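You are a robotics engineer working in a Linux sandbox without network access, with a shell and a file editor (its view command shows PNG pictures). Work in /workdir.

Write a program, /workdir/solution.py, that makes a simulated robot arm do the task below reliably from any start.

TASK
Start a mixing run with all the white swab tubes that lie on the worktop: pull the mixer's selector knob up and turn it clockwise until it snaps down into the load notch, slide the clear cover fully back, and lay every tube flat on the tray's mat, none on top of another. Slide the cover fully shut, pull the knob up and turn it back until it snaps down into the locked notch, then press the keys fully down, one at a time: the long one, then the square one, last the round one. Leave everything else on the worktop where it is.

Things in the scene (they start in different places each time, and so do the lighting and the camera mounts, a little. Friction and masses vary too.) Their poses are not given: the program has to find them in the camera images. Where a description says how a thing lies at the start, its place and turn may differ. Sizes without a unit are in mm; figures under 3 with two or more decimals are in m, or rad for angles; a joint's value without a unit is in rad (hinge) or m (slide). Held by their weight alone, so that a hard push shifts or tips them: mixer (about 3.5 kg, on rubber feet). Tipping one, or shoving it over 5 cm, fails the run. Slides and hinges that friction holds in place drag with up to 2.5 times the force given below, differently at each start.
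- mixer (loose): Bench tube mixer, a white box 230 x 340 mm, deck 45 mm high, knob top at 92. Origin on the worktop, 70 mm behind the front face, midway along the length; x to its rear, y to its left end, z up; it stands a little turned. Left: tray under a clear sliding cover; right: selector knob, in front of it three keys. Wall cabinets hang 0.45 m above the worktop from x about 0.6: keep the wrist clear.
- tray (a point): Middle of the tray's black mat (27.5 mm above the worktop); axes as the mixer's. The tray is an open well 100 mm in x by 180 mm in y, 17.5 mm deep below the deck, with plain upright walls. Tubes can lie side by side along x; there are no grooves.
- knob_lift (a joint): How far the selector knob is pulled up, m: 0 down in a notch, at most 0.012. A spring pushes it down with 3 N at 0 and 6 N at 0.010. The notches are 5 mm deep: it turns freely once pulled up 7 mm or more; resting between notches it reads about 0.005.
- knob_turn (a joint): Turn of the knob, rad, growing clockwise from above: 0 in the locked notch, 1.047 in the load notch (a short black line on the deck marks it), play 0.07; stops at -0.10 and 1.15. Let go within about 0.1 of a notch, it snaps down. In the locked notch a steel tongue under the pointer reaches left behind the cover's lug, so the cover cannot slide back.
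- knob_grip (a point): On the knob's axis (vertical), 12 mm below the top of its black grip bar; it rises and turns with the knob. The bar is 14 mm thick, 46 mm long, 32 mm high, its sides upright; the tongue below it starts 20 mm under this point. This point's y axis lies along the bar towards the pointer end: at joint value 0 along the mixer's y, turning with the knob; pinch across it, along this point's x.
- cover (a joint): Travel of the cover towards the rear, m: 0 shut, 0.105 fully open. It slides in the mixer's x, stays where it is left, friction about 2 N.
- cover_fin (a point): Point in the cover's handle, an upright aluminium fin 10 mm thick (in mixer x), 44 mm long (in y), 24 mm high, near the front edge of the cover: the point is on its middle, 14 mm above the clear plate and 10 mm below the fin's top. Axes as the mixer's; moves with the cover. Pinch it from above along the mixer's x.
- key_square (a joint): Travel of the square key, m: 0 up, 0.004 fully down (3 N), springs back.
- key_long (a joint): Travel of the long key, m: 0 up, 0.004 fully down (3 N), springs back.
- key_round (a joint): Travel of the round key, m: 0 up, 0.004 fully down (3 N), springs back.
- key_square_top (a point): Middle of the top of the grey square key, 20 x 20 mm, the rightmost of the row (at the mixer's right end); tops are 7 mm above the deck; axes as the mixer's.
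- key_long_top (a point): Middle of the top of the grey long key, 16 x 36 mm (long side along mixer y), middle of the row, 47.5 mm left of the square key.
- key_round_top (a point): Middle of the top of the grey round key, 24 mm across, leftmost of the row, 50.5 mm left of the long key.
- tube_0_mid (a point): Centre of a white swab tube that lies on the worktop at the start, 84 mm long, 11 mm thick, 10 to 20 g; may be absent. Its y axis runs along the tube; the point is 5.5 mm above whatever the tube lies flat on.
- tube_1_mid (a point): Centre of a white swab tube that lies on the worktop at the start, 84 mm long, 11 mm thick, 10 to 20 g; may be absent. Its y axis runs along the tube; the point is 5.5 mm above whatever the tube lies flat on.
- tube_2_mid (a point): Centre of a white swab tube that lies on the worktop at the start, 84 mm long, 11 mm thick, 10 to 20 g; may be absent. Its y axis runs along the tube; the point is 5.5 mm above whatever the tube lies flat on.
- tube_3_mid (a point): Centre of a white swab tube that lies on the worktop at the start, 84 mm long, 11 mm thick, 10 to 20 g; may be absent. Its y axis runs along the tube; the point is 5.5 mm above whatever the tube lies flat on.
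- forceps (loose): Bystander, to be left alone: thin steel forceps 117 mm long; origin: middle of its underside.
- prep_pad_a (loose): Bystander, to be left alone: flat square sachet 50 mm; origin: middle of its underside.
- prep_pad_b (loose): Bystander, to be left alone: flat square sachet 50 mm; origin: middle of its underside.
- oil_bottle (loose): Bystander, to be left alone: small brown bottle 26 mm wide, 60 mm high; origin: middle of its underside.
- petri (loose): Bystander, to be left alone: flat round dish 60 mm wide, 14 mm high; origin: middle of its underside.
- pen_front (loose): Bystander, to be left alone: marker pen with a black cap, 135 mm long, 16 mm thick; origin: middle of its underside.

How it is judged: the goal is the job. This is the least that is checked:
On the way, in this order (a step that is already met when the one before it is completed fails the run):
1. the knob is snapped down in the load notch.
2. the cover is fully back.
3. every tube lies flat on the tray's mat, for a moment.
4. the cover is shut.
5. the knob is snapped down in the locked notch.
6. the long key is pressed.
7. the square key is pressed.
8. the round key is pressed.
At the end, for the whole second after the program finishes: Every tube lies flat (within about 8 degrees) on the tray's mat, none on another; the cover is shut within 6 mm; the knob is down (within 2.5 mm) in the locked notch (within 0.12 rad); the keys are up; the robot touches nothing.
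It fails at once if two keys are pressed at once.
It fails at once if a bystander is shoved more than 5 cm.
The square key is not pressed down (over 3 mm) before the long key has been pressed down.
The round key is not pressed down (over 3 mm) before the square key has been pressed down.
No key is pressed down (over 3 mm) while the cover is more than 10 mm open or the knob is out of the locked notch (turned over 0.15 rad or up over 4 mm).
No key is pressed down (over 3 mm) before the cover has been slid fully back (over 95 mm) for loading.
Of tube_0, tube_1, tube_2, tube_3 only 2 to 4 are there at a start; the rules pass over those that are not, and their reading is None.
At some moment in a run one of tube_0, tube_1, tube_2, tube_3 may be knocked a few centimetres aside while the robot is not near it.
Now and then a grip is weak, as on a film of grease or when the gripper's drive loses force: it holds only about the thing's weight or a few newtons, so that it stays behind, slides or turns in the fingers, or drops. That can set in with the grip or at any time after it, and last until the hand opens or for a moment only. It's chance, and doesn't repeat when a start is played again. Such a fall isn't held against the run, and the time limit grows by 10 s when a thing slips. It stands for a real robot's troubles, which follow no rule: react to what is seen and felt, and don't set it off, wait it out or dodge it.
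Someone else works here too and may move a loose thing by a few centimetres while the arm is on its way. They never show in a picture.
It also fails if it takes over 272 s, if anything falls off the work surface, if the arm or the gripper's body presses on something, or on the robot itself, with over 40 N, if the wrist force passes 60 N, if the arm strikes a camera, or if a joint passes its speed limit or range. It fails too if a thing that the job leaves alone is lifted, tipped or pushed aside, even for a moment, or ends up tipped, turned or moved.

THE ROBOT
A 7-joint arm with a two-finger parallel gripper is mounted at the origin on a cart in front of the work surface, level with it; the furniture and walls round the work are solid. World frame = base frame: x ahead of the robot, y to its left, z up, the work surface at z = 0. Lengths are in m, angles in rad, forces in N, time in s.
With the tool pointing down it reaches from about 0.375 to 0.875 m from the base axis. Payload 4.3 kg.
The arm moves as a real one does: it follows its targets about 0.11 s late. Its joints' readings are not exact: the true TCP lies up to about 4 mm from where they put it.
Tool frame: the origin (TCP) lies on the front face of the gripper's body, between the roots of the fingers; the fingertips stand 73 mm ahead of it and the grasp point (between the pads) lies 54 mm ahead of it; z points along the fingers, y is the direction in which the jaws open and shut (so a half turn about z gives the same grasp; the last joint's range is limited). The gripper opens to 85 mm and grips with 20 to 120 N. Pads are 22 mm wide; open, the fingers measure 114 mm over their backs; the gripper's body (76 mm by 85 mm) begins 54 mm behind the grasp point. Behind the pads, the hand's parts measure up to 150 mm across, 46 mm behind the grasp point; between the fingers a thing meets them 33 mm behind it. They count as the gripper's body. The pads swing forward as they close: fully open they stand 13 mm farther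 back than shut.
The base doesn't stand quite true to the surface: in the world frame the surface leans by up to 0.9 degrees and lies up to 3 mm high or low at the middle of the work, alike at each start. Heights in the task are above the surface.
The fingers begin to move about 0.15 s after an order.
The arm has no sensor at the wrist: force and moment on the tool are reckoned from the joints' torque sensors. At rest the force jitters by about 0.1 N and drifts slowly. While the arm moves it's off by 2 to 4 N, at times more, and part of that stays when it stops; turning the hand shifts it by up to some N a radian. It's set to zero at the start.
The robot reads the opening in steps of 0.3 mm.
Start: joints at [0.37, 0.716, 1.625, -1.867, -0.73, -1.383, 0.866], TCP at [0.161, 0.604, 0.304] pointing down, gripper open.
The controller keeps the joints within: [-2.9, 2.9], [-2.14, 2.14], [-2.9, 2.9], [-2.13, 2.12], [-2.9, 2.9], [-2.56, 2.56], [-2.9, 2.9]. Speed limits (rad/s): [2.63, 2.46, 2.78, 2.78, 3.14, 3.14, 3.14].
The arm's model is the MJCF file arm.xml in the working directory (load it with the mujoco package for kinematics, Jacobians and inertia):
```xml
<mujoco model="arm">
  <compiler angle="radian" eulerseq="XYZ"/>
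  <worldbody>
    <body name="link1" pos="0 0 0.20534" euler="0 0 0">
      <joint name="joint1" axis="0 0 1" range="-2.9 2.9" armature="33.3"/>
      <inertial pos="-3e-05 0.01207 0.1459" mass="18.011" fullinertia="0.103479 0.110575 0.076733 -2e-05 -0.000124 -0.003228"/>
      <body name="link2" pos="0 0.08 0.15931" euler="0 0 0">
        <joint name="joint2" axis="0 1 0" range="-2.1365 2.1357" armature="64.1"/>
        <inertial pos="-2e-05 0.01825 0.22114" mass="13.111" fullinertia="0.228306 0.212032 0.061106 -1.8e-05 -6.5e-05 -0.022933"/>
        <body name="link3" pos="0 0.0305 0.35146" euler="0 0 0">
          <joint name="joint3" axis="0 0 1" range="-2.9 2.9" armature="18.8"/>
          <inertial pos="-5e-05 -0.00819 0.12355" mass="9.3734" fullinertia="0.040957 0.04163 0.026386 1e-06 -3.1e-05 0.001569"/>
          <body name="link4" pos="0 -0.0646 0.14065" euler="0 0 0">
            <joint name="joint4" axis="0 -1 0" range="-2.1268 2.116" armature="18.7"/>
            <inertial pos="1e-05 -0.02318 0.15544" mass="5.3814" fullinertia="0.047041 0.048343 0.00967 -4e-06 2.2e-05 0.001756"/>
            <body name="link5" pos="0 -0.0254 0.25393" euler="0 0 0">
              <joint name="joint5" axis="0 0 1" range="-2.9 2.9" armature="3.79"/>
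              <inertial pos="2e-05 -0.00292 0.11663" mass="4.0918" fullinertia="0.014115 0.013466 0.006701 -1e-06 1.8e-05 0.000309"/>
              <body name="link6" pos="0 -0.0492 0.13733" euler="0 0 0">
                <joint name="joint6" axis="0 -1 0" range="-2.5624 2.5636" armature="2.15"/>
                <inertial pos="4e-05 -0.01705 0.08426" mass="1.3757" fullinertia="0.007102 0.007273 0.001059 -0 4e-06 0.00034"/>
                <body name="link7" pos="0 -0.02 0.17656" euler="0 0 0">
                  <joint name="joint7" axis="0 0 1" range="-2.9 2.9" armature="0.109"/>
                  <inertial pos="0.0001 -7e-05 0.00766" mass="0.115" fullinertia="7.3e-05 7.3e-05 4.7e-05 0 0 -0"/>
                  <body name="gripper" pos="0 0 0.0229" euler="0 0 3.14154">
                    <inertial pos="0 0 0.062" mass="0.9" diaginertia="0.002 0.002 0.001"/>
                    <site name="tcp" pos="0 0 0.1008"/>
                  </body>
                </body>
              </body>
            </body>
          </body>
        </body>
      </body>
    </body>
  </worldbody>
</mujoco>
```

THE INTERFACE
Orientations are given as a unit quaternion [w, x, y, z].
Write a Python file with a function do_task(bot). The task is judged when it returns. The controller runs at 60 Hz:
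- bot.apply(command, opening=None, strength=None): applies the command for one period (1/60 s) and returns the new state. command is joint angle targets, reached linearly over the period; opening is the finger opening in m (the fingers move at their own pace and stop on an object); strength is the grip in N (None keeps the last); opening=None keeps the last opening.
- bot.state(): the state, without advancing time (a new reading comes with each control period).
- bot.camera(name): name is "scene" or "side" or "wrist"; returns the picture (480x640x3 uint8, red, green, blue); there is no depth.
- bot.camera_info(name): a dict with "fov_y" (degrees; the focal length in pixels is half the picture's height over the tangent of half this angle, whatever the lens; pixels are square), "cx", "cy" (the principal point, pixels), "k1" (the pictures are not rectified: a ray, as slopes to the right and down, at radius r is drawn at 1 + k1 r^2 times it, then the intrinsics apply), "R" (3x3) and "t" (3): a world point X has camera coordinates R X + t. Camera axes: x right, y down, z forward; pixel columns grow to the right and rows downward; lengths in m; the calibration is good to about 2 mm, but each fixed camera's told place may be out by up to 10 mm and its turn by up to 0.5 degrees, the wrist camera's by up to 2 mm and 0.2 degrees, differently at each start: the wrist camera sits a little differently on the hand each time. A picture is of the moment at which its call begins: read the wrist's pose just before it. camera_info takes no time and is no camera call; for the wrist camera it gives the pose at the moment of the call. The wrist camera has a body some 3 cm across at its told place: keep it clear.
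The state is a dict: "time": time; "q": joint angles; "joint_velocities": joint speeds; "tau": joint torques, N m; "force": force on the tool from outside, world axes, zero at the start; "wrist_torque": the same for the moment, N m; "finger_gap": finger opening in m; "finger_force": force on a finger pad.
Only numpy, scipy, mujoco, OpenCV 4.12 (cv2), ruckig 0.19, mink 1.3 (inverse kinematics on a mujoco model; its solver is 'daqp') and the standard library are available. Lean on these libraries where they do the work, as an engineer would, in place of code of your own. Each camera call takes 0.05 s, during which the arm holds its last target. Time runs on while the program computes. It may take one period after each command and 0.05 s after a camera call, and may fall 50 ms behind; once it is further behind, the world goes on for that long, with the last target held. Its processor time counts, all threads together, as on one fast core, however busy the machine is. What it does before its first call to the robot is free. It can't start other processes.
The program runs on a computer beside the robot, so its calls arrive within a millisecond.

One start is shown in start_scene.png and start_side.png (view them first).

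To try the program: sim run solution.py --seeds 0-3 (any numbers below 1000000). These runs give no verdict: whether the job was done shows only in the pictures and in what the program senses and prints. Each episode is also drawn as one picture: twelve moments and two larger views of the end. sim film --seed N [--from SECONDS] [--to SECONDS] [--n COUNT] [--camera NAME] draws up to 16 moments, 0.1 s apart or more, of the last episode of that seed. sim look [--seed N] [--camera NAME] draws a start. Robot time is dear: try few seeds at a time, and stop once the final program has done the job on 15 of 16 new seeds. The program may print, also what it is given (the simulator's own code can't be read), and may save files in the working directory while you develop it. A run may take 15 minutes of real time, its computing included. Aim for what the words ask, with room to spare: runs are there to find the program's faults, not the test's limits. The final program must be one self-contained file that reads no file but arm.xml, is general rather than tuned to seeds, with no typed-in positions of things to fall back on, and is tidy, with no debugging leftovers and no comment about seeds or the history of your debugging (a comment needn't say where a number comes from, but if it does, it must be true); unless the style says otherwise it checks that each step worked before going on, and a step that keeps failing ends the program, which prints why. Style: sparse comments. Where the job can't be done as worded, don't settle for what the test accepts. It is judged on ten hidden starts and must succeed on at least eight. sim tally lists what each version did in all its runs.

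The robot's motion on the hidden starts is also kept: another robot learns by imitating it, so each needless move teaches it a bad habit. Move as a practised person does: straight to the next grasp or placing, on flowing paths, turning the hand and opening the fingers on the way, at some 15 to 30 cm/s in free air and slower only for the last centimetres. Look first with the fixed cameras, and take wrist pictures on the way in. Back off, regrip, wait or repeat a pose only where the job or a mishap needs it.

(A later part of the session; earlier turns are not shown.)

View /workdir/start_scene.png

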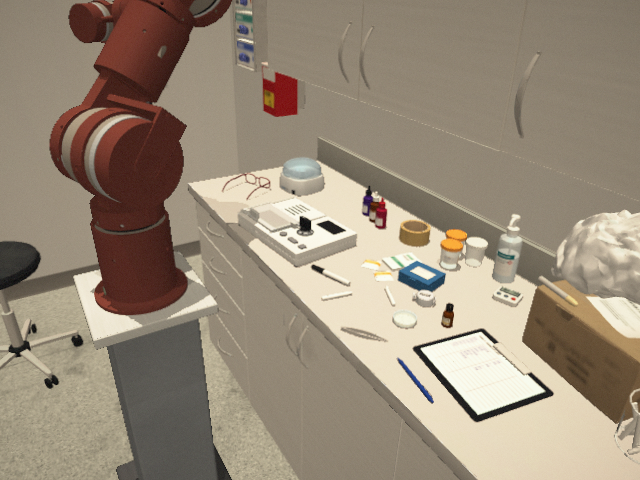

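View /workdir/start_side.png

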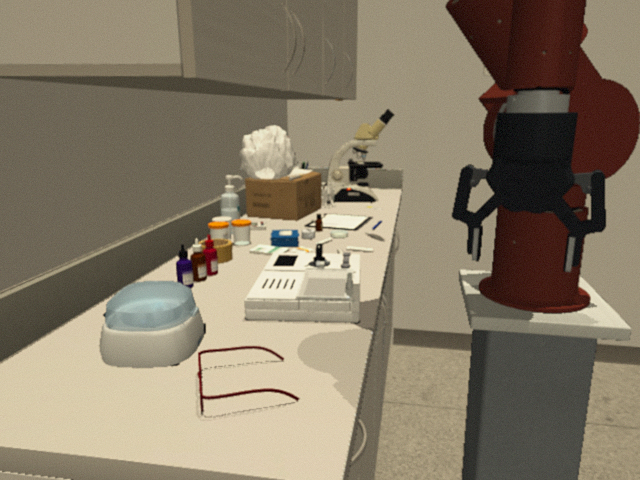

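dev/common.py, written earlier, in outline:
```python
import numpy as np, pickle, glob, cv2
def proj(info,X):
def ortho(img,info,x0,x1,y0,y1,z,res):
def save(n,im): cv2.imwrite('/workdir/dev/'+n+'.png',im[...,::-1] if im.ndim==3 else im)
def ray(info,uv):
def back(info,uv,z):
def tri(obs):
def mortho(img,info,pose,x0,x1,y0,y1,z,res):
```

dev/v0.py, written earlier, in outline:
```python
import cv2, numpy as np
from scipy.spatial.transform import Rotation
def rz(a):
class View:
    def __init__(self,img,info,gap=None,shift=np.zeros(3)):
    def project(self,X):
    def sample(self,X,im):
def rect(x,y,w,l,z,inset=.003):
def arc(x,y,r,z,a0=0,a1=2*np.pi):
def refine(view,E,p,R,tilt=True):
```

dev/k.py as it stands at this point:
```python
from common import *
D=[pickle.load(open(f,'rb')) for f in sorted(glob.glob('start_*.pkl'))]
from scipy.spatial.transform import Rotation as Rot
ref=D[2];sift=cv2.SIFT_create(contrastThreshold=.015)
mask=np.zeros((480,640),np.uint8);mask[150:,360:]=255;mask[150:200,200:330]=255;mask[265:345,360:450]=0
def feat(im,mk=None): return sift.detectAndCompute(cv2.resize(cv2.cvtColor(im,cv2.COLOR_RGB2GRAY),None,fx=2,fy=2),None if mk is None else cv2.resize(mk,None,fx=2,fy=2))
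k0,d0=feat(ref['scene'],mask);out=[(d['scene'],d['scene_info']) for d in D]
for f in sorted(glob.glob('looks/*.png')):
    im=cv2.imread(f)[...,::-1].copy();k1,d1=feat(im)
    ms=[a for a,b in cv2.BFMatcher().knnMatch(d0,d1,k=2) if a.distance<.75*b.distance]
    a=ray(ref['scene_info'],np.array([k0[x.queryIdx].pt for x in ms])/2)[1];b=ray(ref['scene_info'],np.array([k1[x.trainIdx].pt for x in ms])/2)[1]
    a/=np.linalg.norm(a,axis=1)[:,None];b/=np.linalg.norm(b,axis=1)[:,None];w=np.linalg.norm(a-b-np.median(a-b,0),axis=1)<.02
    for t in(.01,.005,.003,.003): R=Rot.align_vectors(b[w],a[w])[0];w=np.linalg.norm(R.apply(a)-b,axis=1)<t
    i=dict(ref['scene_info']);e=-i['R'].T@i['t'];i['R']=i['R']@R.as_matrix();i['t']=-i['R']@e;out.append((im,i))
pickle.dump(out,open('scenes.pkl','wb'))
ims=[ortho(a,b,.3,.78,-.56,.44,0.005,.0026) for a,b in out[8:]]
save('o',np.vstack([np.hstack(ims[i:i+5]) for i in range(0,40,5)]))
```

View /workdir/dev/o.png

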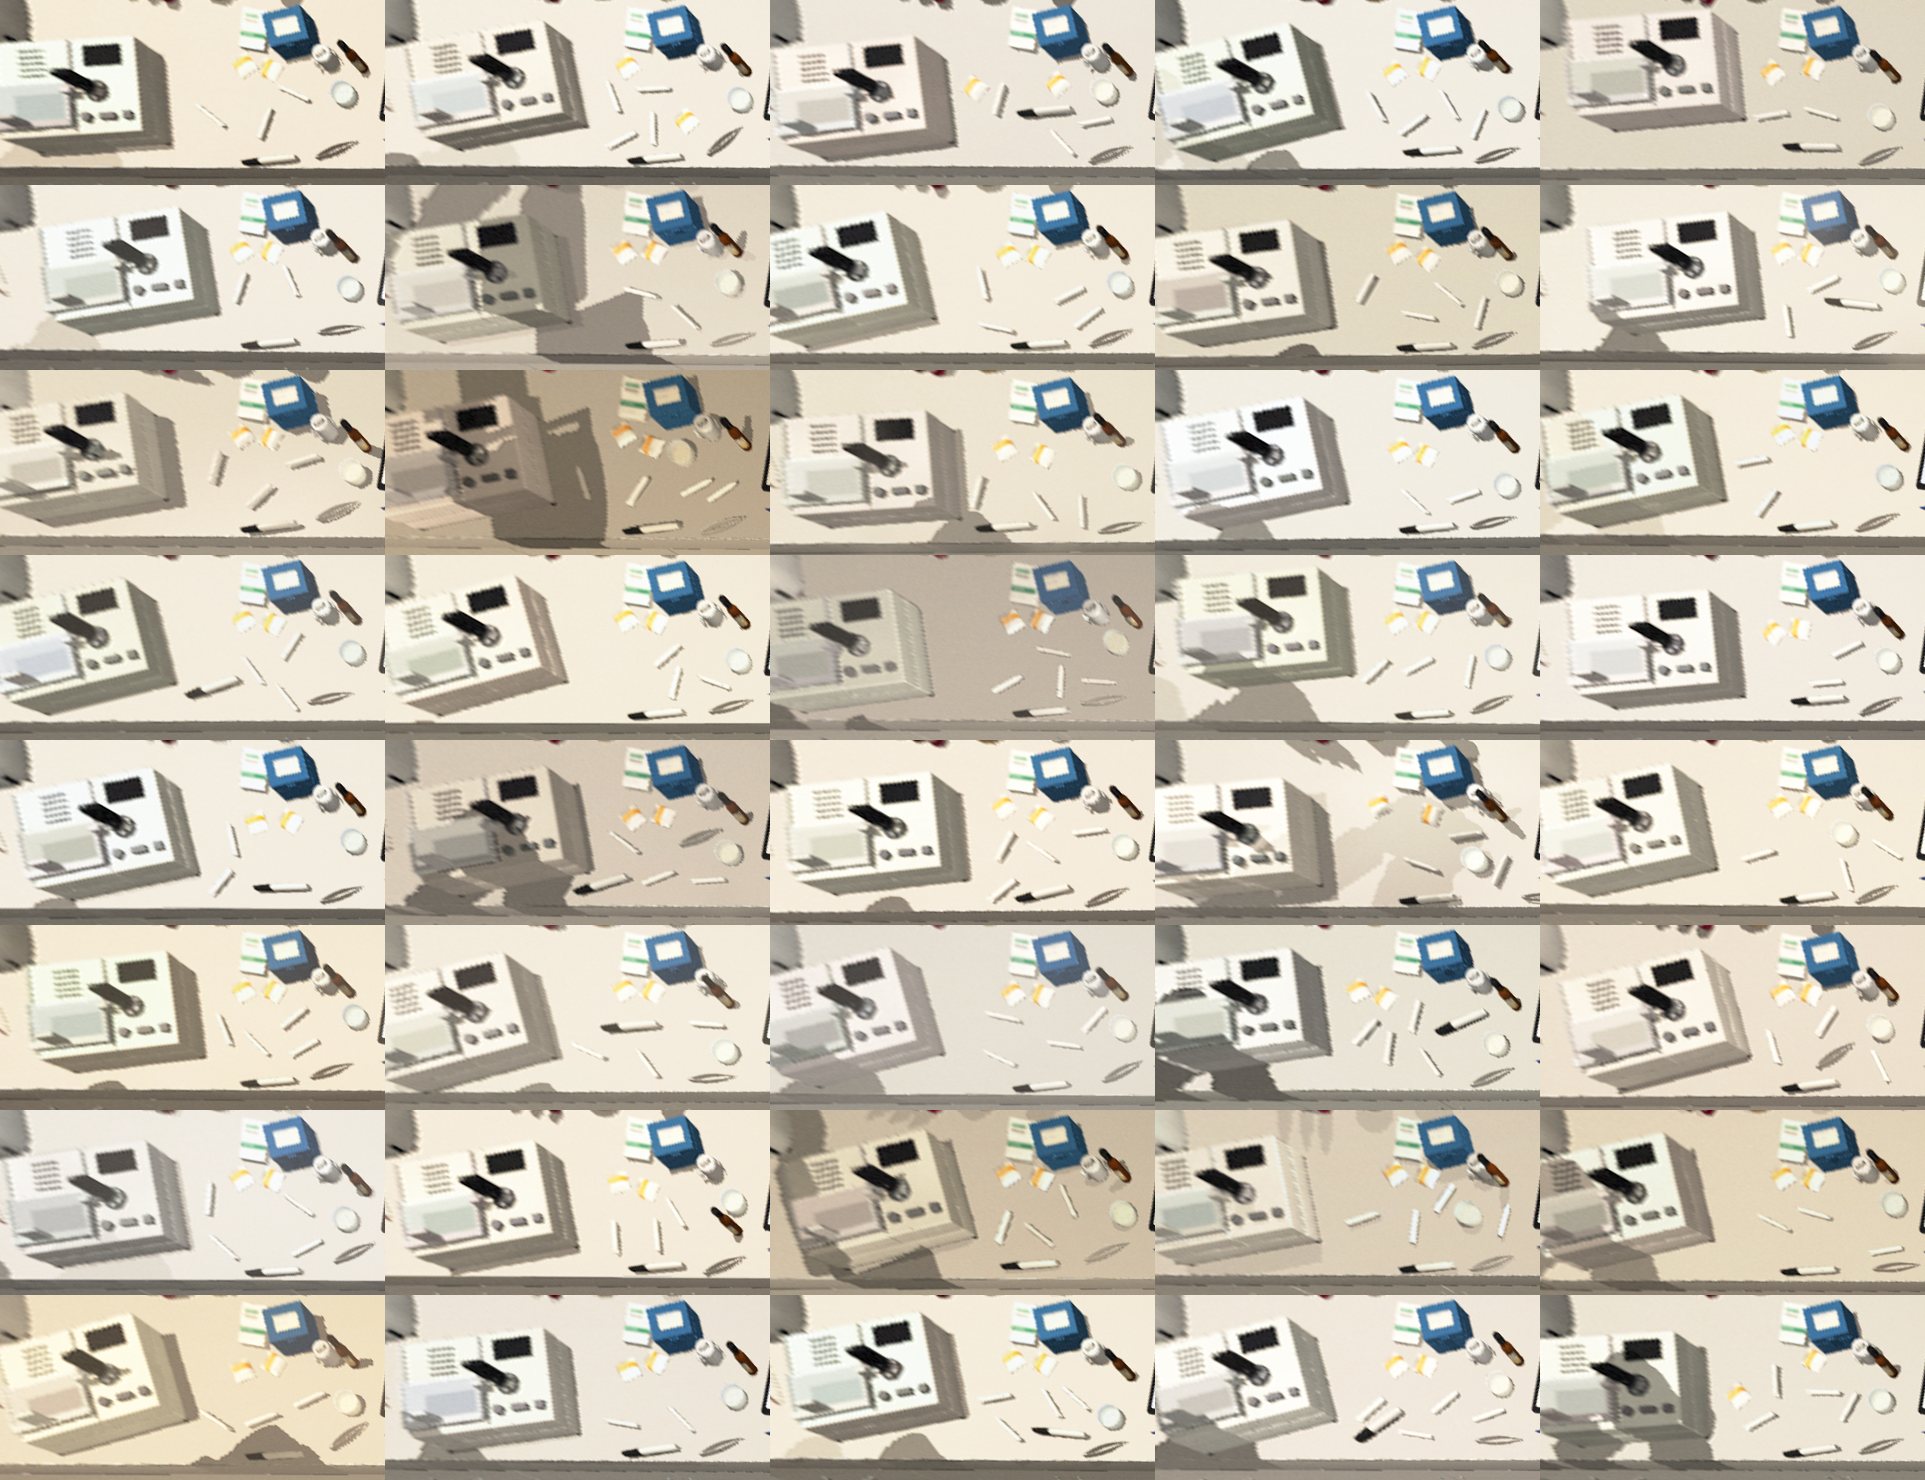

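```bash
cd /workdir/dev && cat > l.py <<'E'
from common import *
S=pickle.load(open('scenes.pkl','rb'))
ims=[]
for k in (8+11,8+13,8+17,8+20,8+23,8+33,8+38,8+28,8+36):
    a,b=S[k];o=ortho(a,b,.33,.66,-.54,.06,0.006,.002);L=np.log(o.astype(np.float32)+12)
    med=np.log(cv2.medianBlur(o,21).astype(np.float32)+12);r=L-med
    ims.append(np.hstack([o,np.clip(128+r*900,0,255).astype(np.uint8),np.repeat(np.clip(128+r[...,2:]*900,0,255).astype(np.uint8),3,2)]))
W=P1()
for w in W:
  for i in(7,8,6):
    a,b=w[i]['img'],w[i]['info'];o=ortho(a,b,.33,.66,-.54,.06,0.006,.002);L=np.log(o.astype(np.float32)+12)
    med=np.log(cv2.medianBlur(o,21).astype(np.float32)+12);r=L-med
    ims.append(np.hstack([o,np.clip(128+r*900,0,255).astype(np.uint8),np.repeat(np.clip(128+r[...,2:]*900,0,255).astype(np.uint8),3,2)]))
save('o',np.hstack([np.vstack(ims[:9]),np.vstack(ims[9:])]))
E
python l.py
```

View /workdir/dev/o.png

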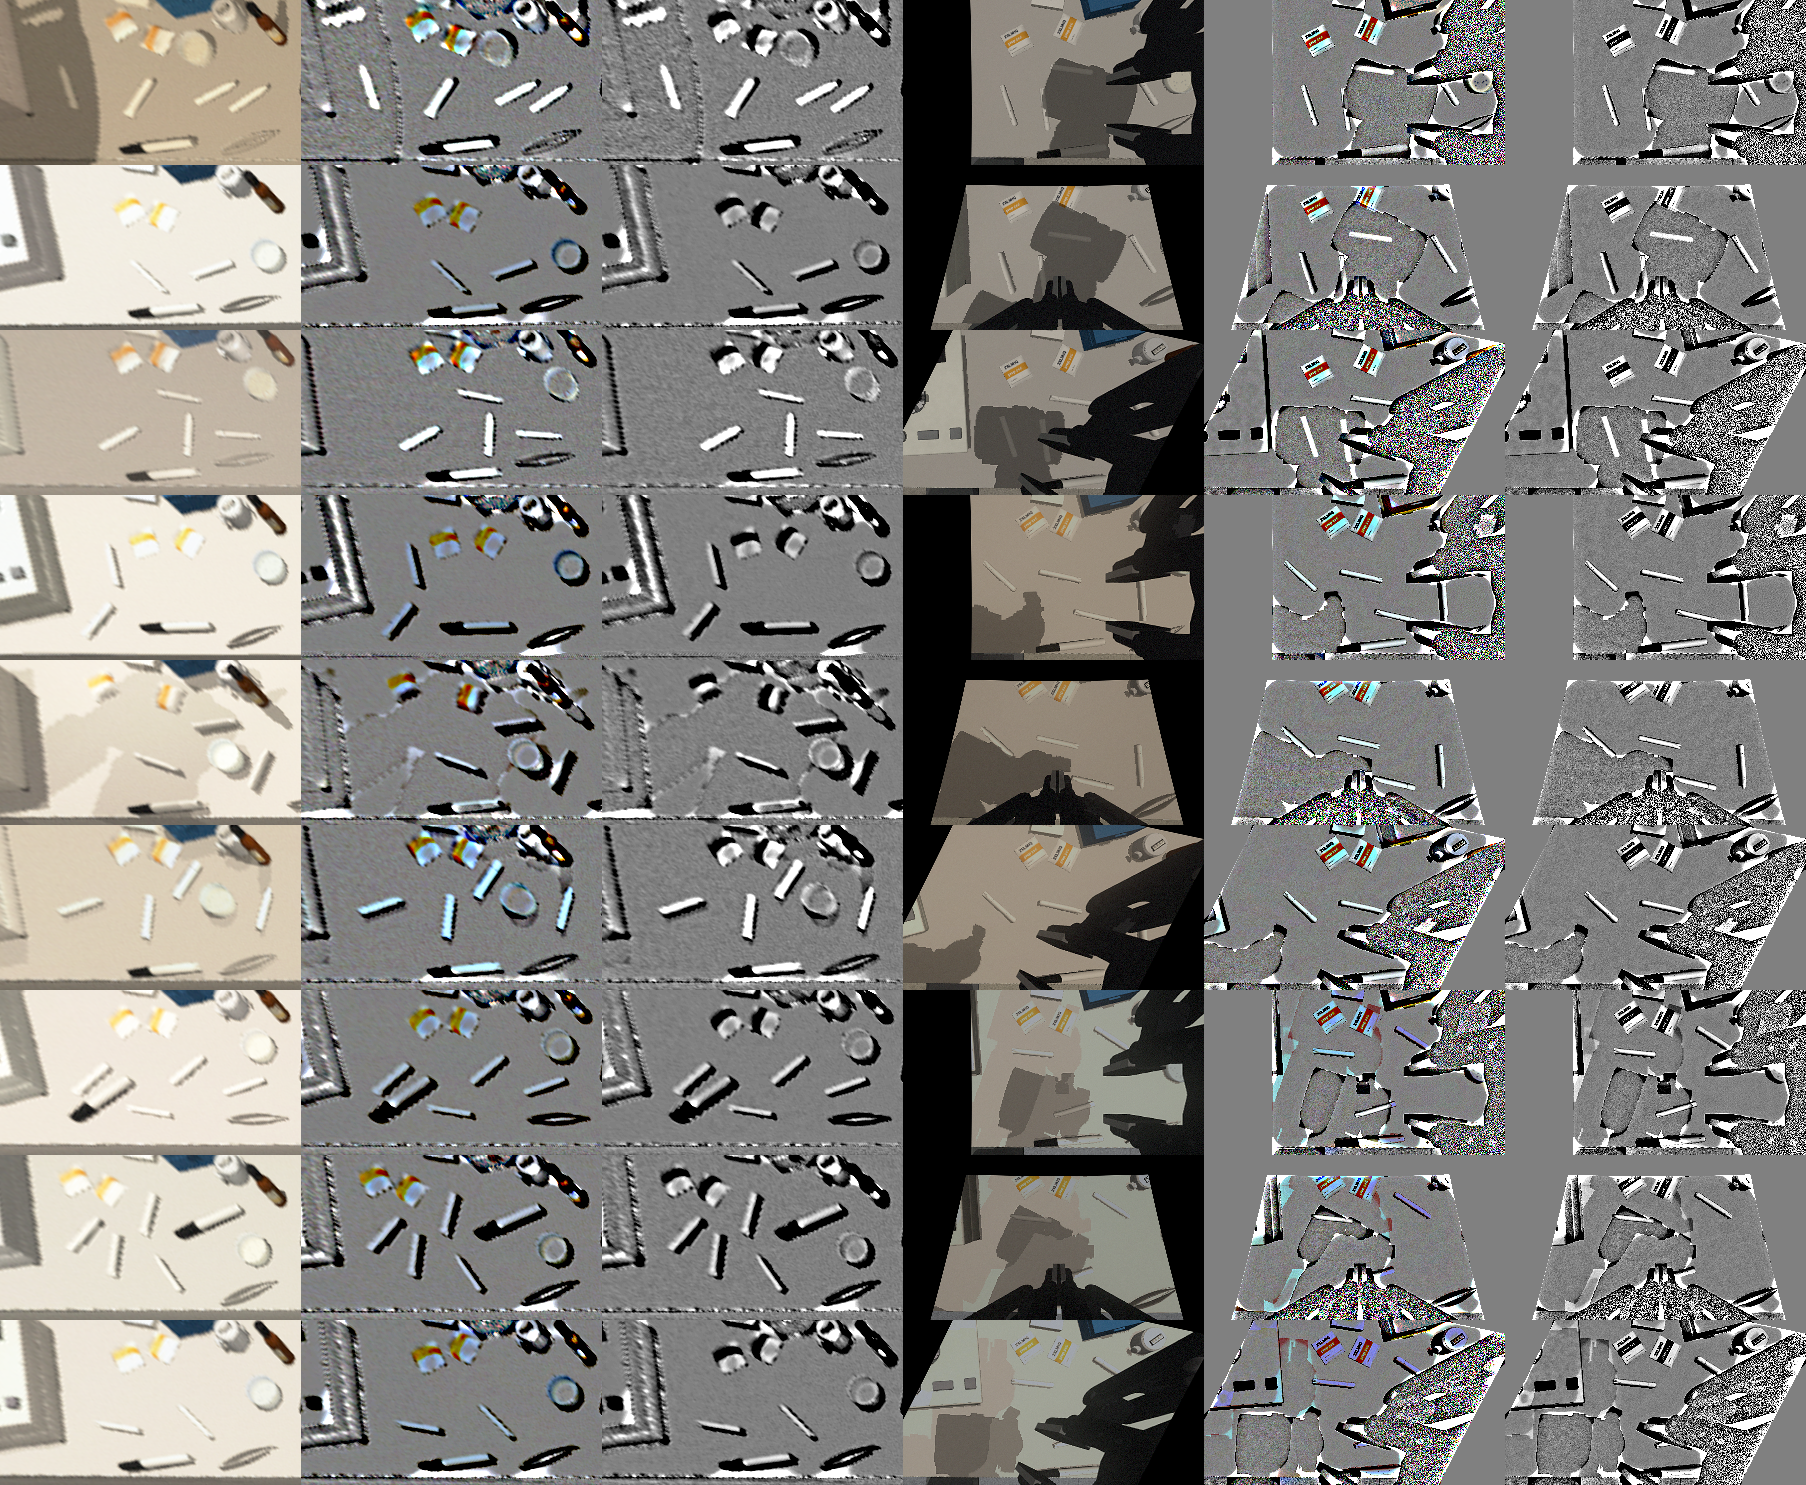

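```bash
cd /workdir/dev && cat > v1.py <<'E'
from v0 import *
def grid(centre,yaw,hx,hy,res):
    u=np.arange(-round(hx/res),round(hx/res)+1)*res; v=np.arange(-round(hy/res),round(hy/res)+1)*res
    R=rz(yaw); return centre+u[None,:,None]*R[:,0]+v[:,None,None]*R[:,1]
def ridge(b,n,soft):
    """per-pixel evidence for a bright horizontal stripe; n rows to the background"""
    p=np.pad(b,((n,n),(0,0)),'edge'); up,dn=p[:-2*n],p[2*n:]
    return np.clip((b-np.maximum(up,dn))/soft,-.5,1),np.clip((np.minimum(up,dn)-b)/soft/2,0,1)
def candidates(view,centre,hx,hy,far,res=.002):
    rgb,ok=view.sample(grid(centre,0,hx,hy,res),view.img)
    b=cv2.GaussianBlur(np.log(rgb[...,2].astype(np.float32)+12),(3,3),.7)
    h,w=b.shape; n=int(np.hypot(h,w))+2; best=np.zeros((h,w),np.float32); ang=best.copy()
    okf=ok.astype(np.float32)
    for a in np.arange(0,np.pi,np.pi/24):
        M=cv2.getRotationMatrix2D((w/2,h/2),np.degrees(a),1); M[:,2]+=[(n-w)/2,(n-h)/2]
        e,d=ridge(cv2.warpAffine(b,M,(n,n),borderMode=cv2.BORDER_REPLICATE),6 if far else 5,.04 if far else .08)
        if far: e=.7*e+.3*cv2.dilate(d,np.ones((9,1)))
        e*=cv2.warpAffine(okf,M,(n,n))
        s=cv2.warpAffine(cv2.blur(e,(39,1)),M,(w,h),flags=cv2.INTER_LINEAR|cv2.WARP_INVERSE_MAP)
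        ang[s>best]=a; best=np.maximum(best,s)
    r,c=np.nonzero((best>.35)&(best==cv2.dilate(best,np.ones((9,9)))))
    return sorted([(float(best[i,j]),centre+[(j-w//2)*res,(i-h//2)*res,0],float(ang[i,j])) for i,j in zip(r,c)],key=lambda t:-t[0])
E
cat > m.py <<'E'
from common import *
from v1 import *
import time
S=pickle.load(open('scenes.pkl','rb'));ims=[]
for a,b in S:
    v=View(a,b);t=time.time();C=candidates(v,np.array([.52,-.24,.006]),.19,.33,True);t=time.time()-t
    o=ortho(a,b,.33,.71,-.57,.09,0.006,.0021)
    for s,p,an in C:
        d=rz(an)[:2,0]*.042;q=[(int((.09-x[1])/.0021),int((.71-x[0])/.0021)) for x in(p[:2]-d,p[:2]+d)]
        col=(255,0,0) if s>.55 else (0,150,255)
        cv2.line(o,*q,col);cv2.putText(o,'%d'%(s*100),q[0],0,.35,col)
    ims.append(o)
print(t)
save('o',np.vstack([np.hstack(ims[i:i+6]) for i in range(0,48,6)]))
E
python m.py
```

View /workdir/dev/o.png

```text
0.040651559829711914
```

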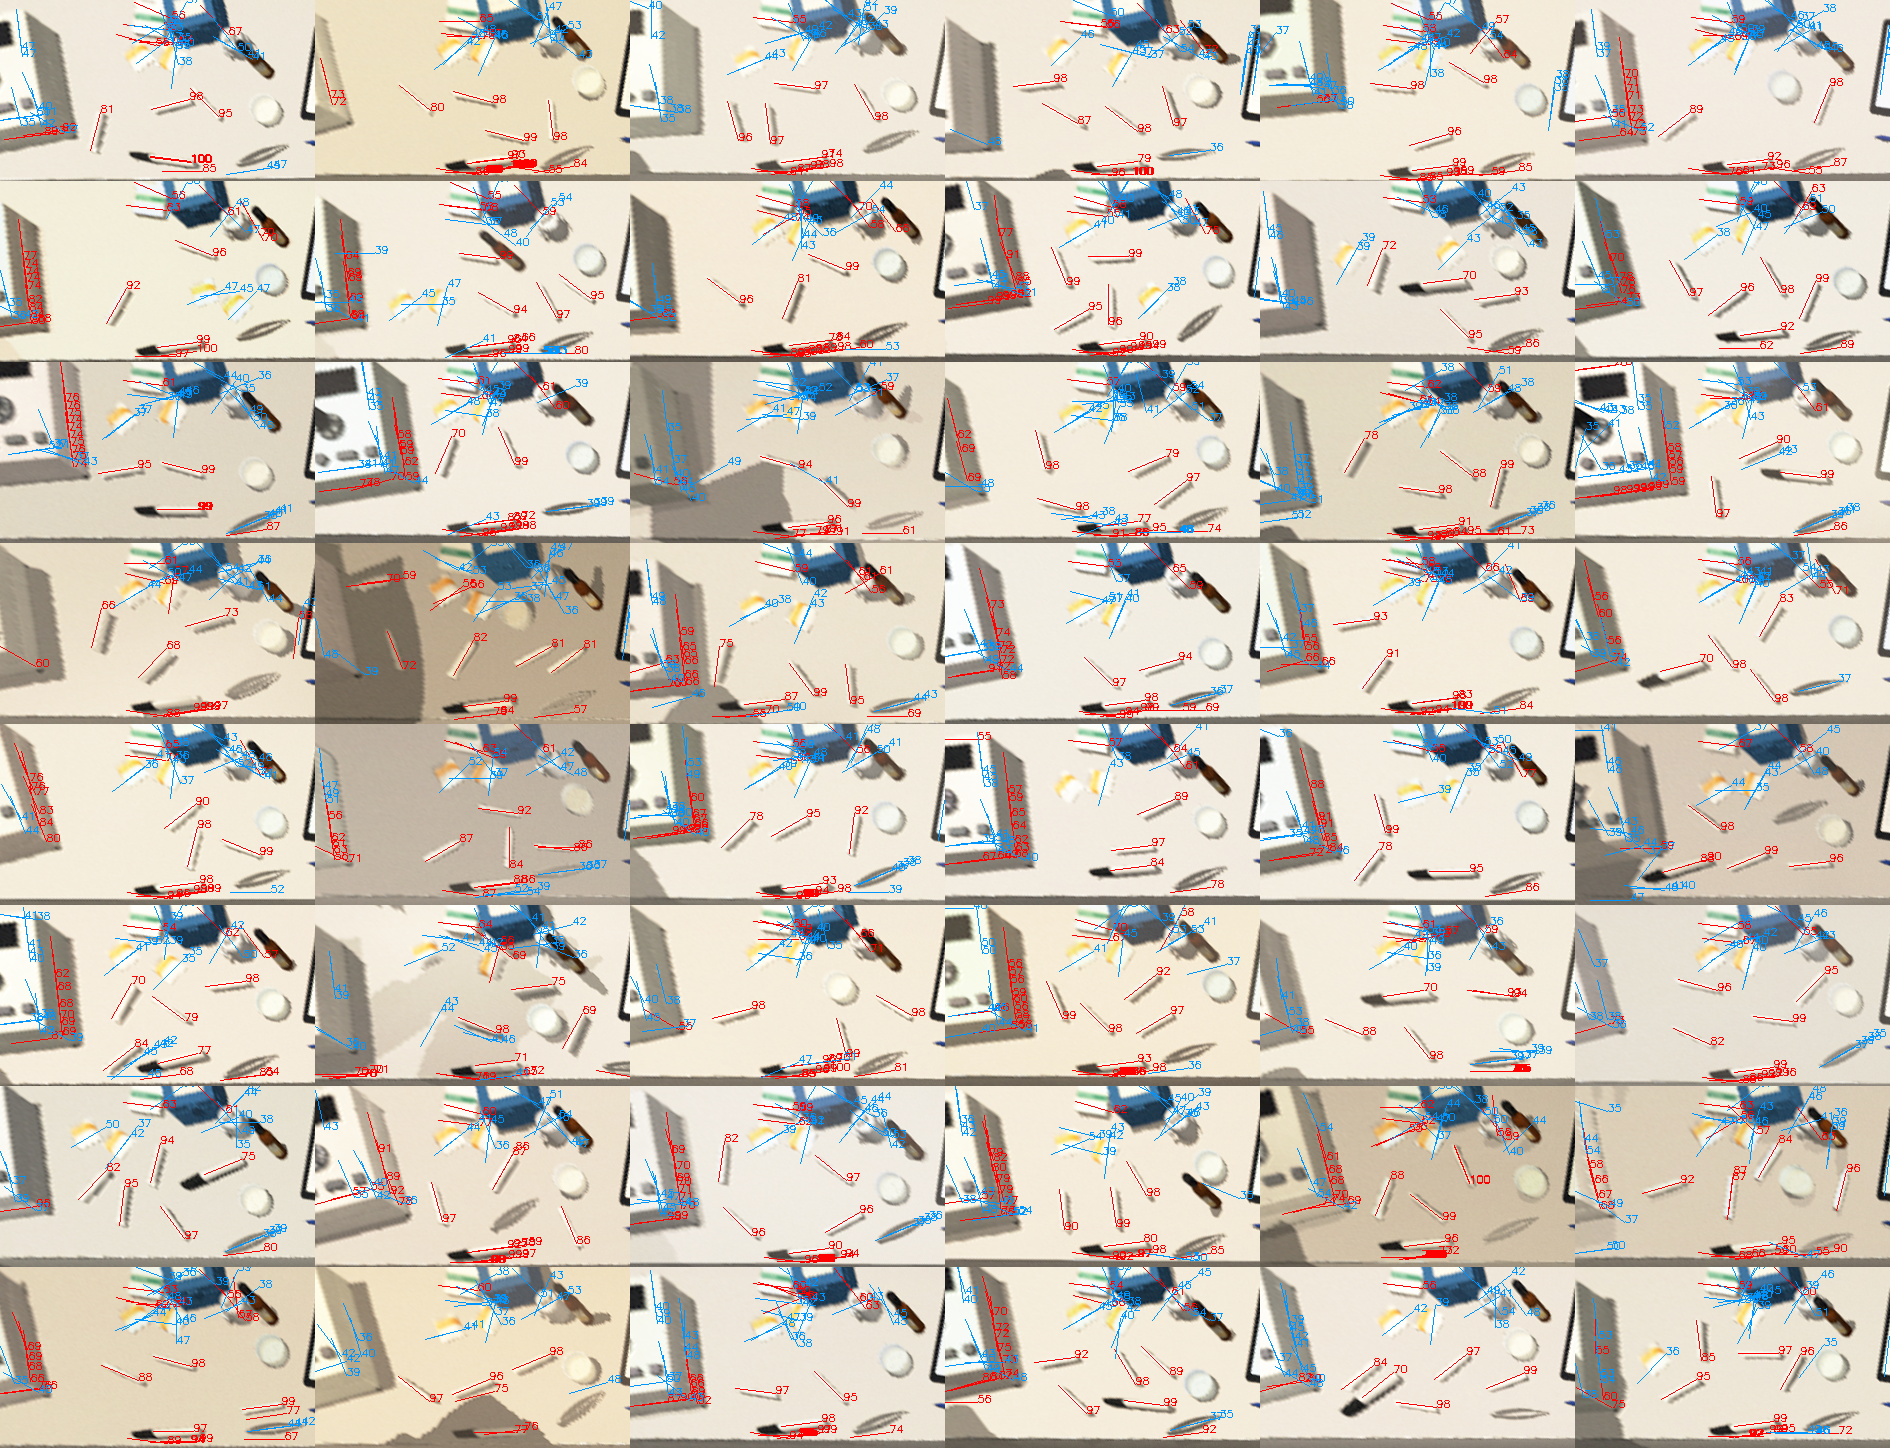

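```bash
cd /workdir/dev && cat >> v1.py <<'E'
def inspect(view,p,a,far):
    res=.001; soft=.04 if far else .08; u=np.arange(-90,91); v=np.arange(-30,31)
    for it in range(3):
        rgb,ok=view.sample(grid(p,a,.09,.03,res),view.img)
        L=cv2.GaussianBlur(np.log(rgb.astype(np.float32)+12),(5,3),0); b=L[...,2]
        e,d=ridge(b,12 if far else 10,soft); e=e*ok
        w=np.maximum(e[23:38,52:129],0); m=w.sum(0)
        if it==2 or (m>1).sum()<10: break
        c=v[23:38]@w/(m+1e-6); W=np.minimum(m,4)
        for _ in range(2):
            k=np.polyfit(u[52:129],c,1,w=W); W=np.minimum(m,4)/(1+(np.polyval(k,u[52:129])-c)**2)
        along=np.clip(e[28:33].max(0),0,1)-.45; along[~ok[30]]=.0
        box=np.convolve(along,np.ones(83),'same')[65:116]; top=np.flatnonzero(box>box.max()-.5)
        s=top.mean()-25
        p=p+rz(a)@[s*res,np.polyval(k,s)*res,0]; a=a+np.arctan(k[0])
    line=np.clip(e[28:33].max(0),0,1); seen=ok[30]
    core=abs(u)<=40; 
    f={}
    f['seen']=seen[core].mean(); f['core']=line[core].sum()/max(seen[core].sum(),1)
    f['ends']=max(line[(u>48)&(u<64)].mean(),line[(u<-48)&(u>-64)].mean())
    g=L.mean(2); mid=np.median(g[28:33,core])
    dark=(g[28:33].mean(0)<mid-.6)&seen
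    f['cap']=max(dark[(u>50)&(u<72)].mean(),dark[(u<-50)&(u>-72)].mean())
    cols=core&seen
    if cols.sum()<20: return p,a,None,rgb
    prof=np.median(b[:,cols]-b[30,cols],1); sides=[np.median(prof[4:16]),np.median(prof[-16:-4])]
    f['lift']=-max(sides); f['low']=-min(sides)
    f['width']=(prof[18:43]>max(sides)/2).sum()
    ch=L[...,0]-L[...,2]; f['hue']=np.percentile(abs(ch[10:51,cols]-np.median(ch[30,cols])),85)
    f['var']=np.percentile(abs(g[30,cols]-mid),70)
    ring=np.r_[8:16,45:53]; f['rough']=np.mean(abs(g[ring,4:]-g[ring,:-4])[:,45:132][ok[ring,47:134]]>.04)
    return p,a,f,rgb
E
cat > m.py <<'E'
from common import *
from v1 import *
import time,sys
S=pickle.load(open('scenes.pkl','rb'));ims=[];far=sys.argv[1]=='s'
V=[View(a,b) for a,b in S] if far else [View(w[i]['img'],w[i]['info'],w[i]['s']['finger_gap']) for w in P1() for i in(6,7,8)]
T=[]
for n,v in enumerate(V):
    C=candidates(v,np.array([.52,-.30 if far else -.26,.006]),.19,.22,far);got=[]
    for s,p,an in C:
        if s<.5 or any(np.linalg.norm(p-q)<.012 for q in got):continue
        got.append(p);p,an,f,rgb=inspect(v,p,an,far);got.append(p)
        if f is None or f['core']<.5 or (far and (f['lift']<0.005 or f['hue']>.3 or f['rough']>.5)):continue
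        t=np.zeros((95,181,3),np.uint8);t[:61]=rgb if far else np.clip(rgb*1.4,0,255)
        cv2.line(t,(48,30),(44,30),(255,0,0));cv2.line(t,(132,30),(136,30),(255,0,0))
        tx=['%s%d'%(k[:2],x*100 if k!='width' else x) for k,x in f.items()]
        cv2.putText(t,'%d:%d '%(n,s*100)+' '.join(tx[:4]),(0,72),0,.33,(255,255,255));cv2.putText(t,' '.join(tx[4:]),(0,86),0,.3,(255,255,255))
        T.append((f['core']-f['ends']-f['cap']-f['rough']-3*f['var'],t))
T=[t for _,t in sorted(T,key=lambda t:-t[0])];print(len(T))
if far:T=T[60:260]
T+=[T[0]*0]*(-len(T)%10)
save('o'+sys.argv[1],np.vstack([np.hstack(T[i:i+10]) for i in range(0,len(T),10)]))
E
python m.py s; python m.py w
```

View /workdir/dev/os.png

View /workdir/dev/ow.png

```text
390
99
```

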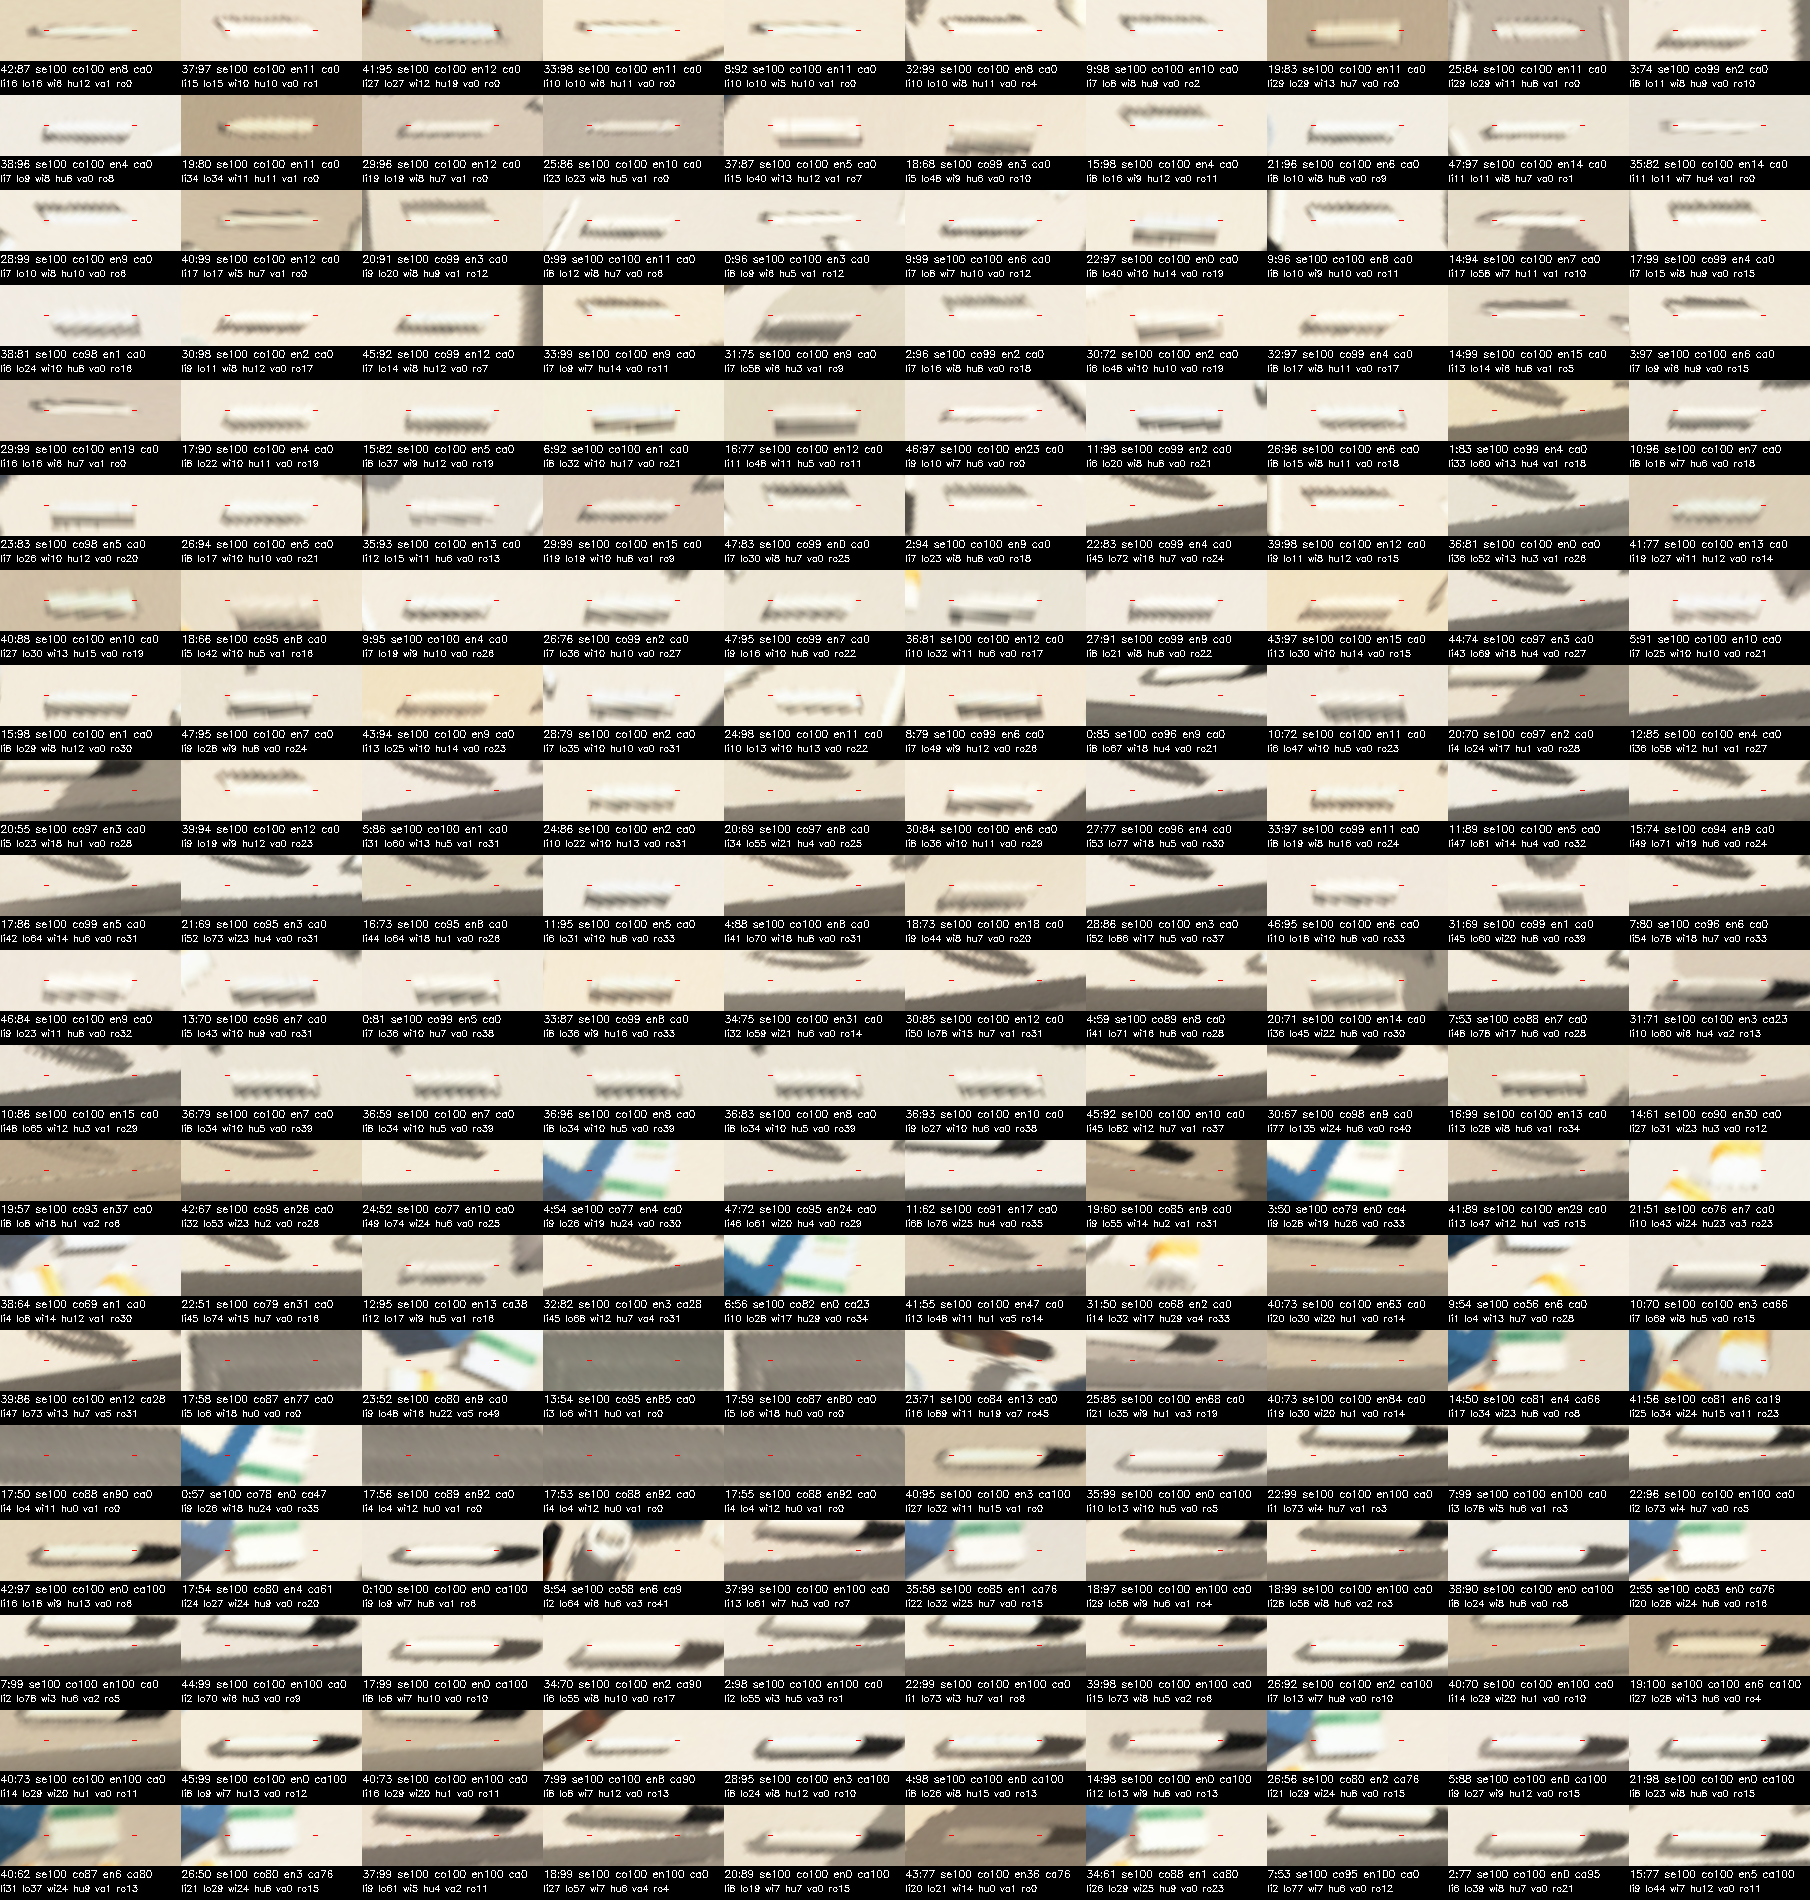

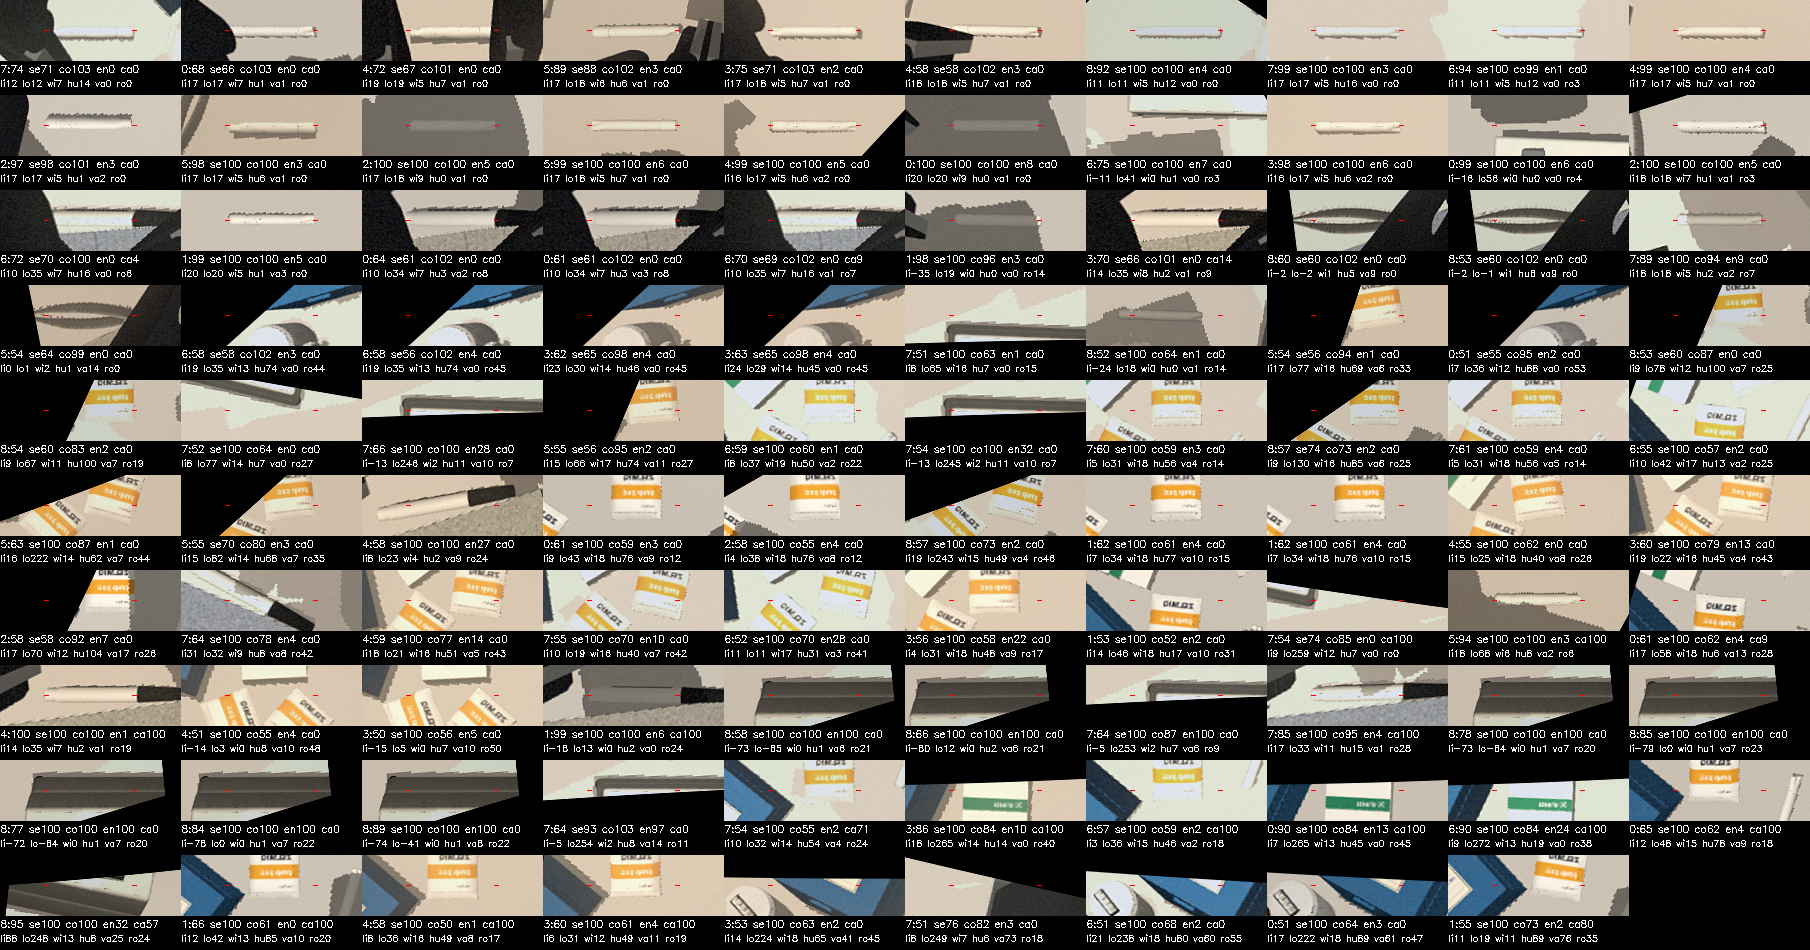

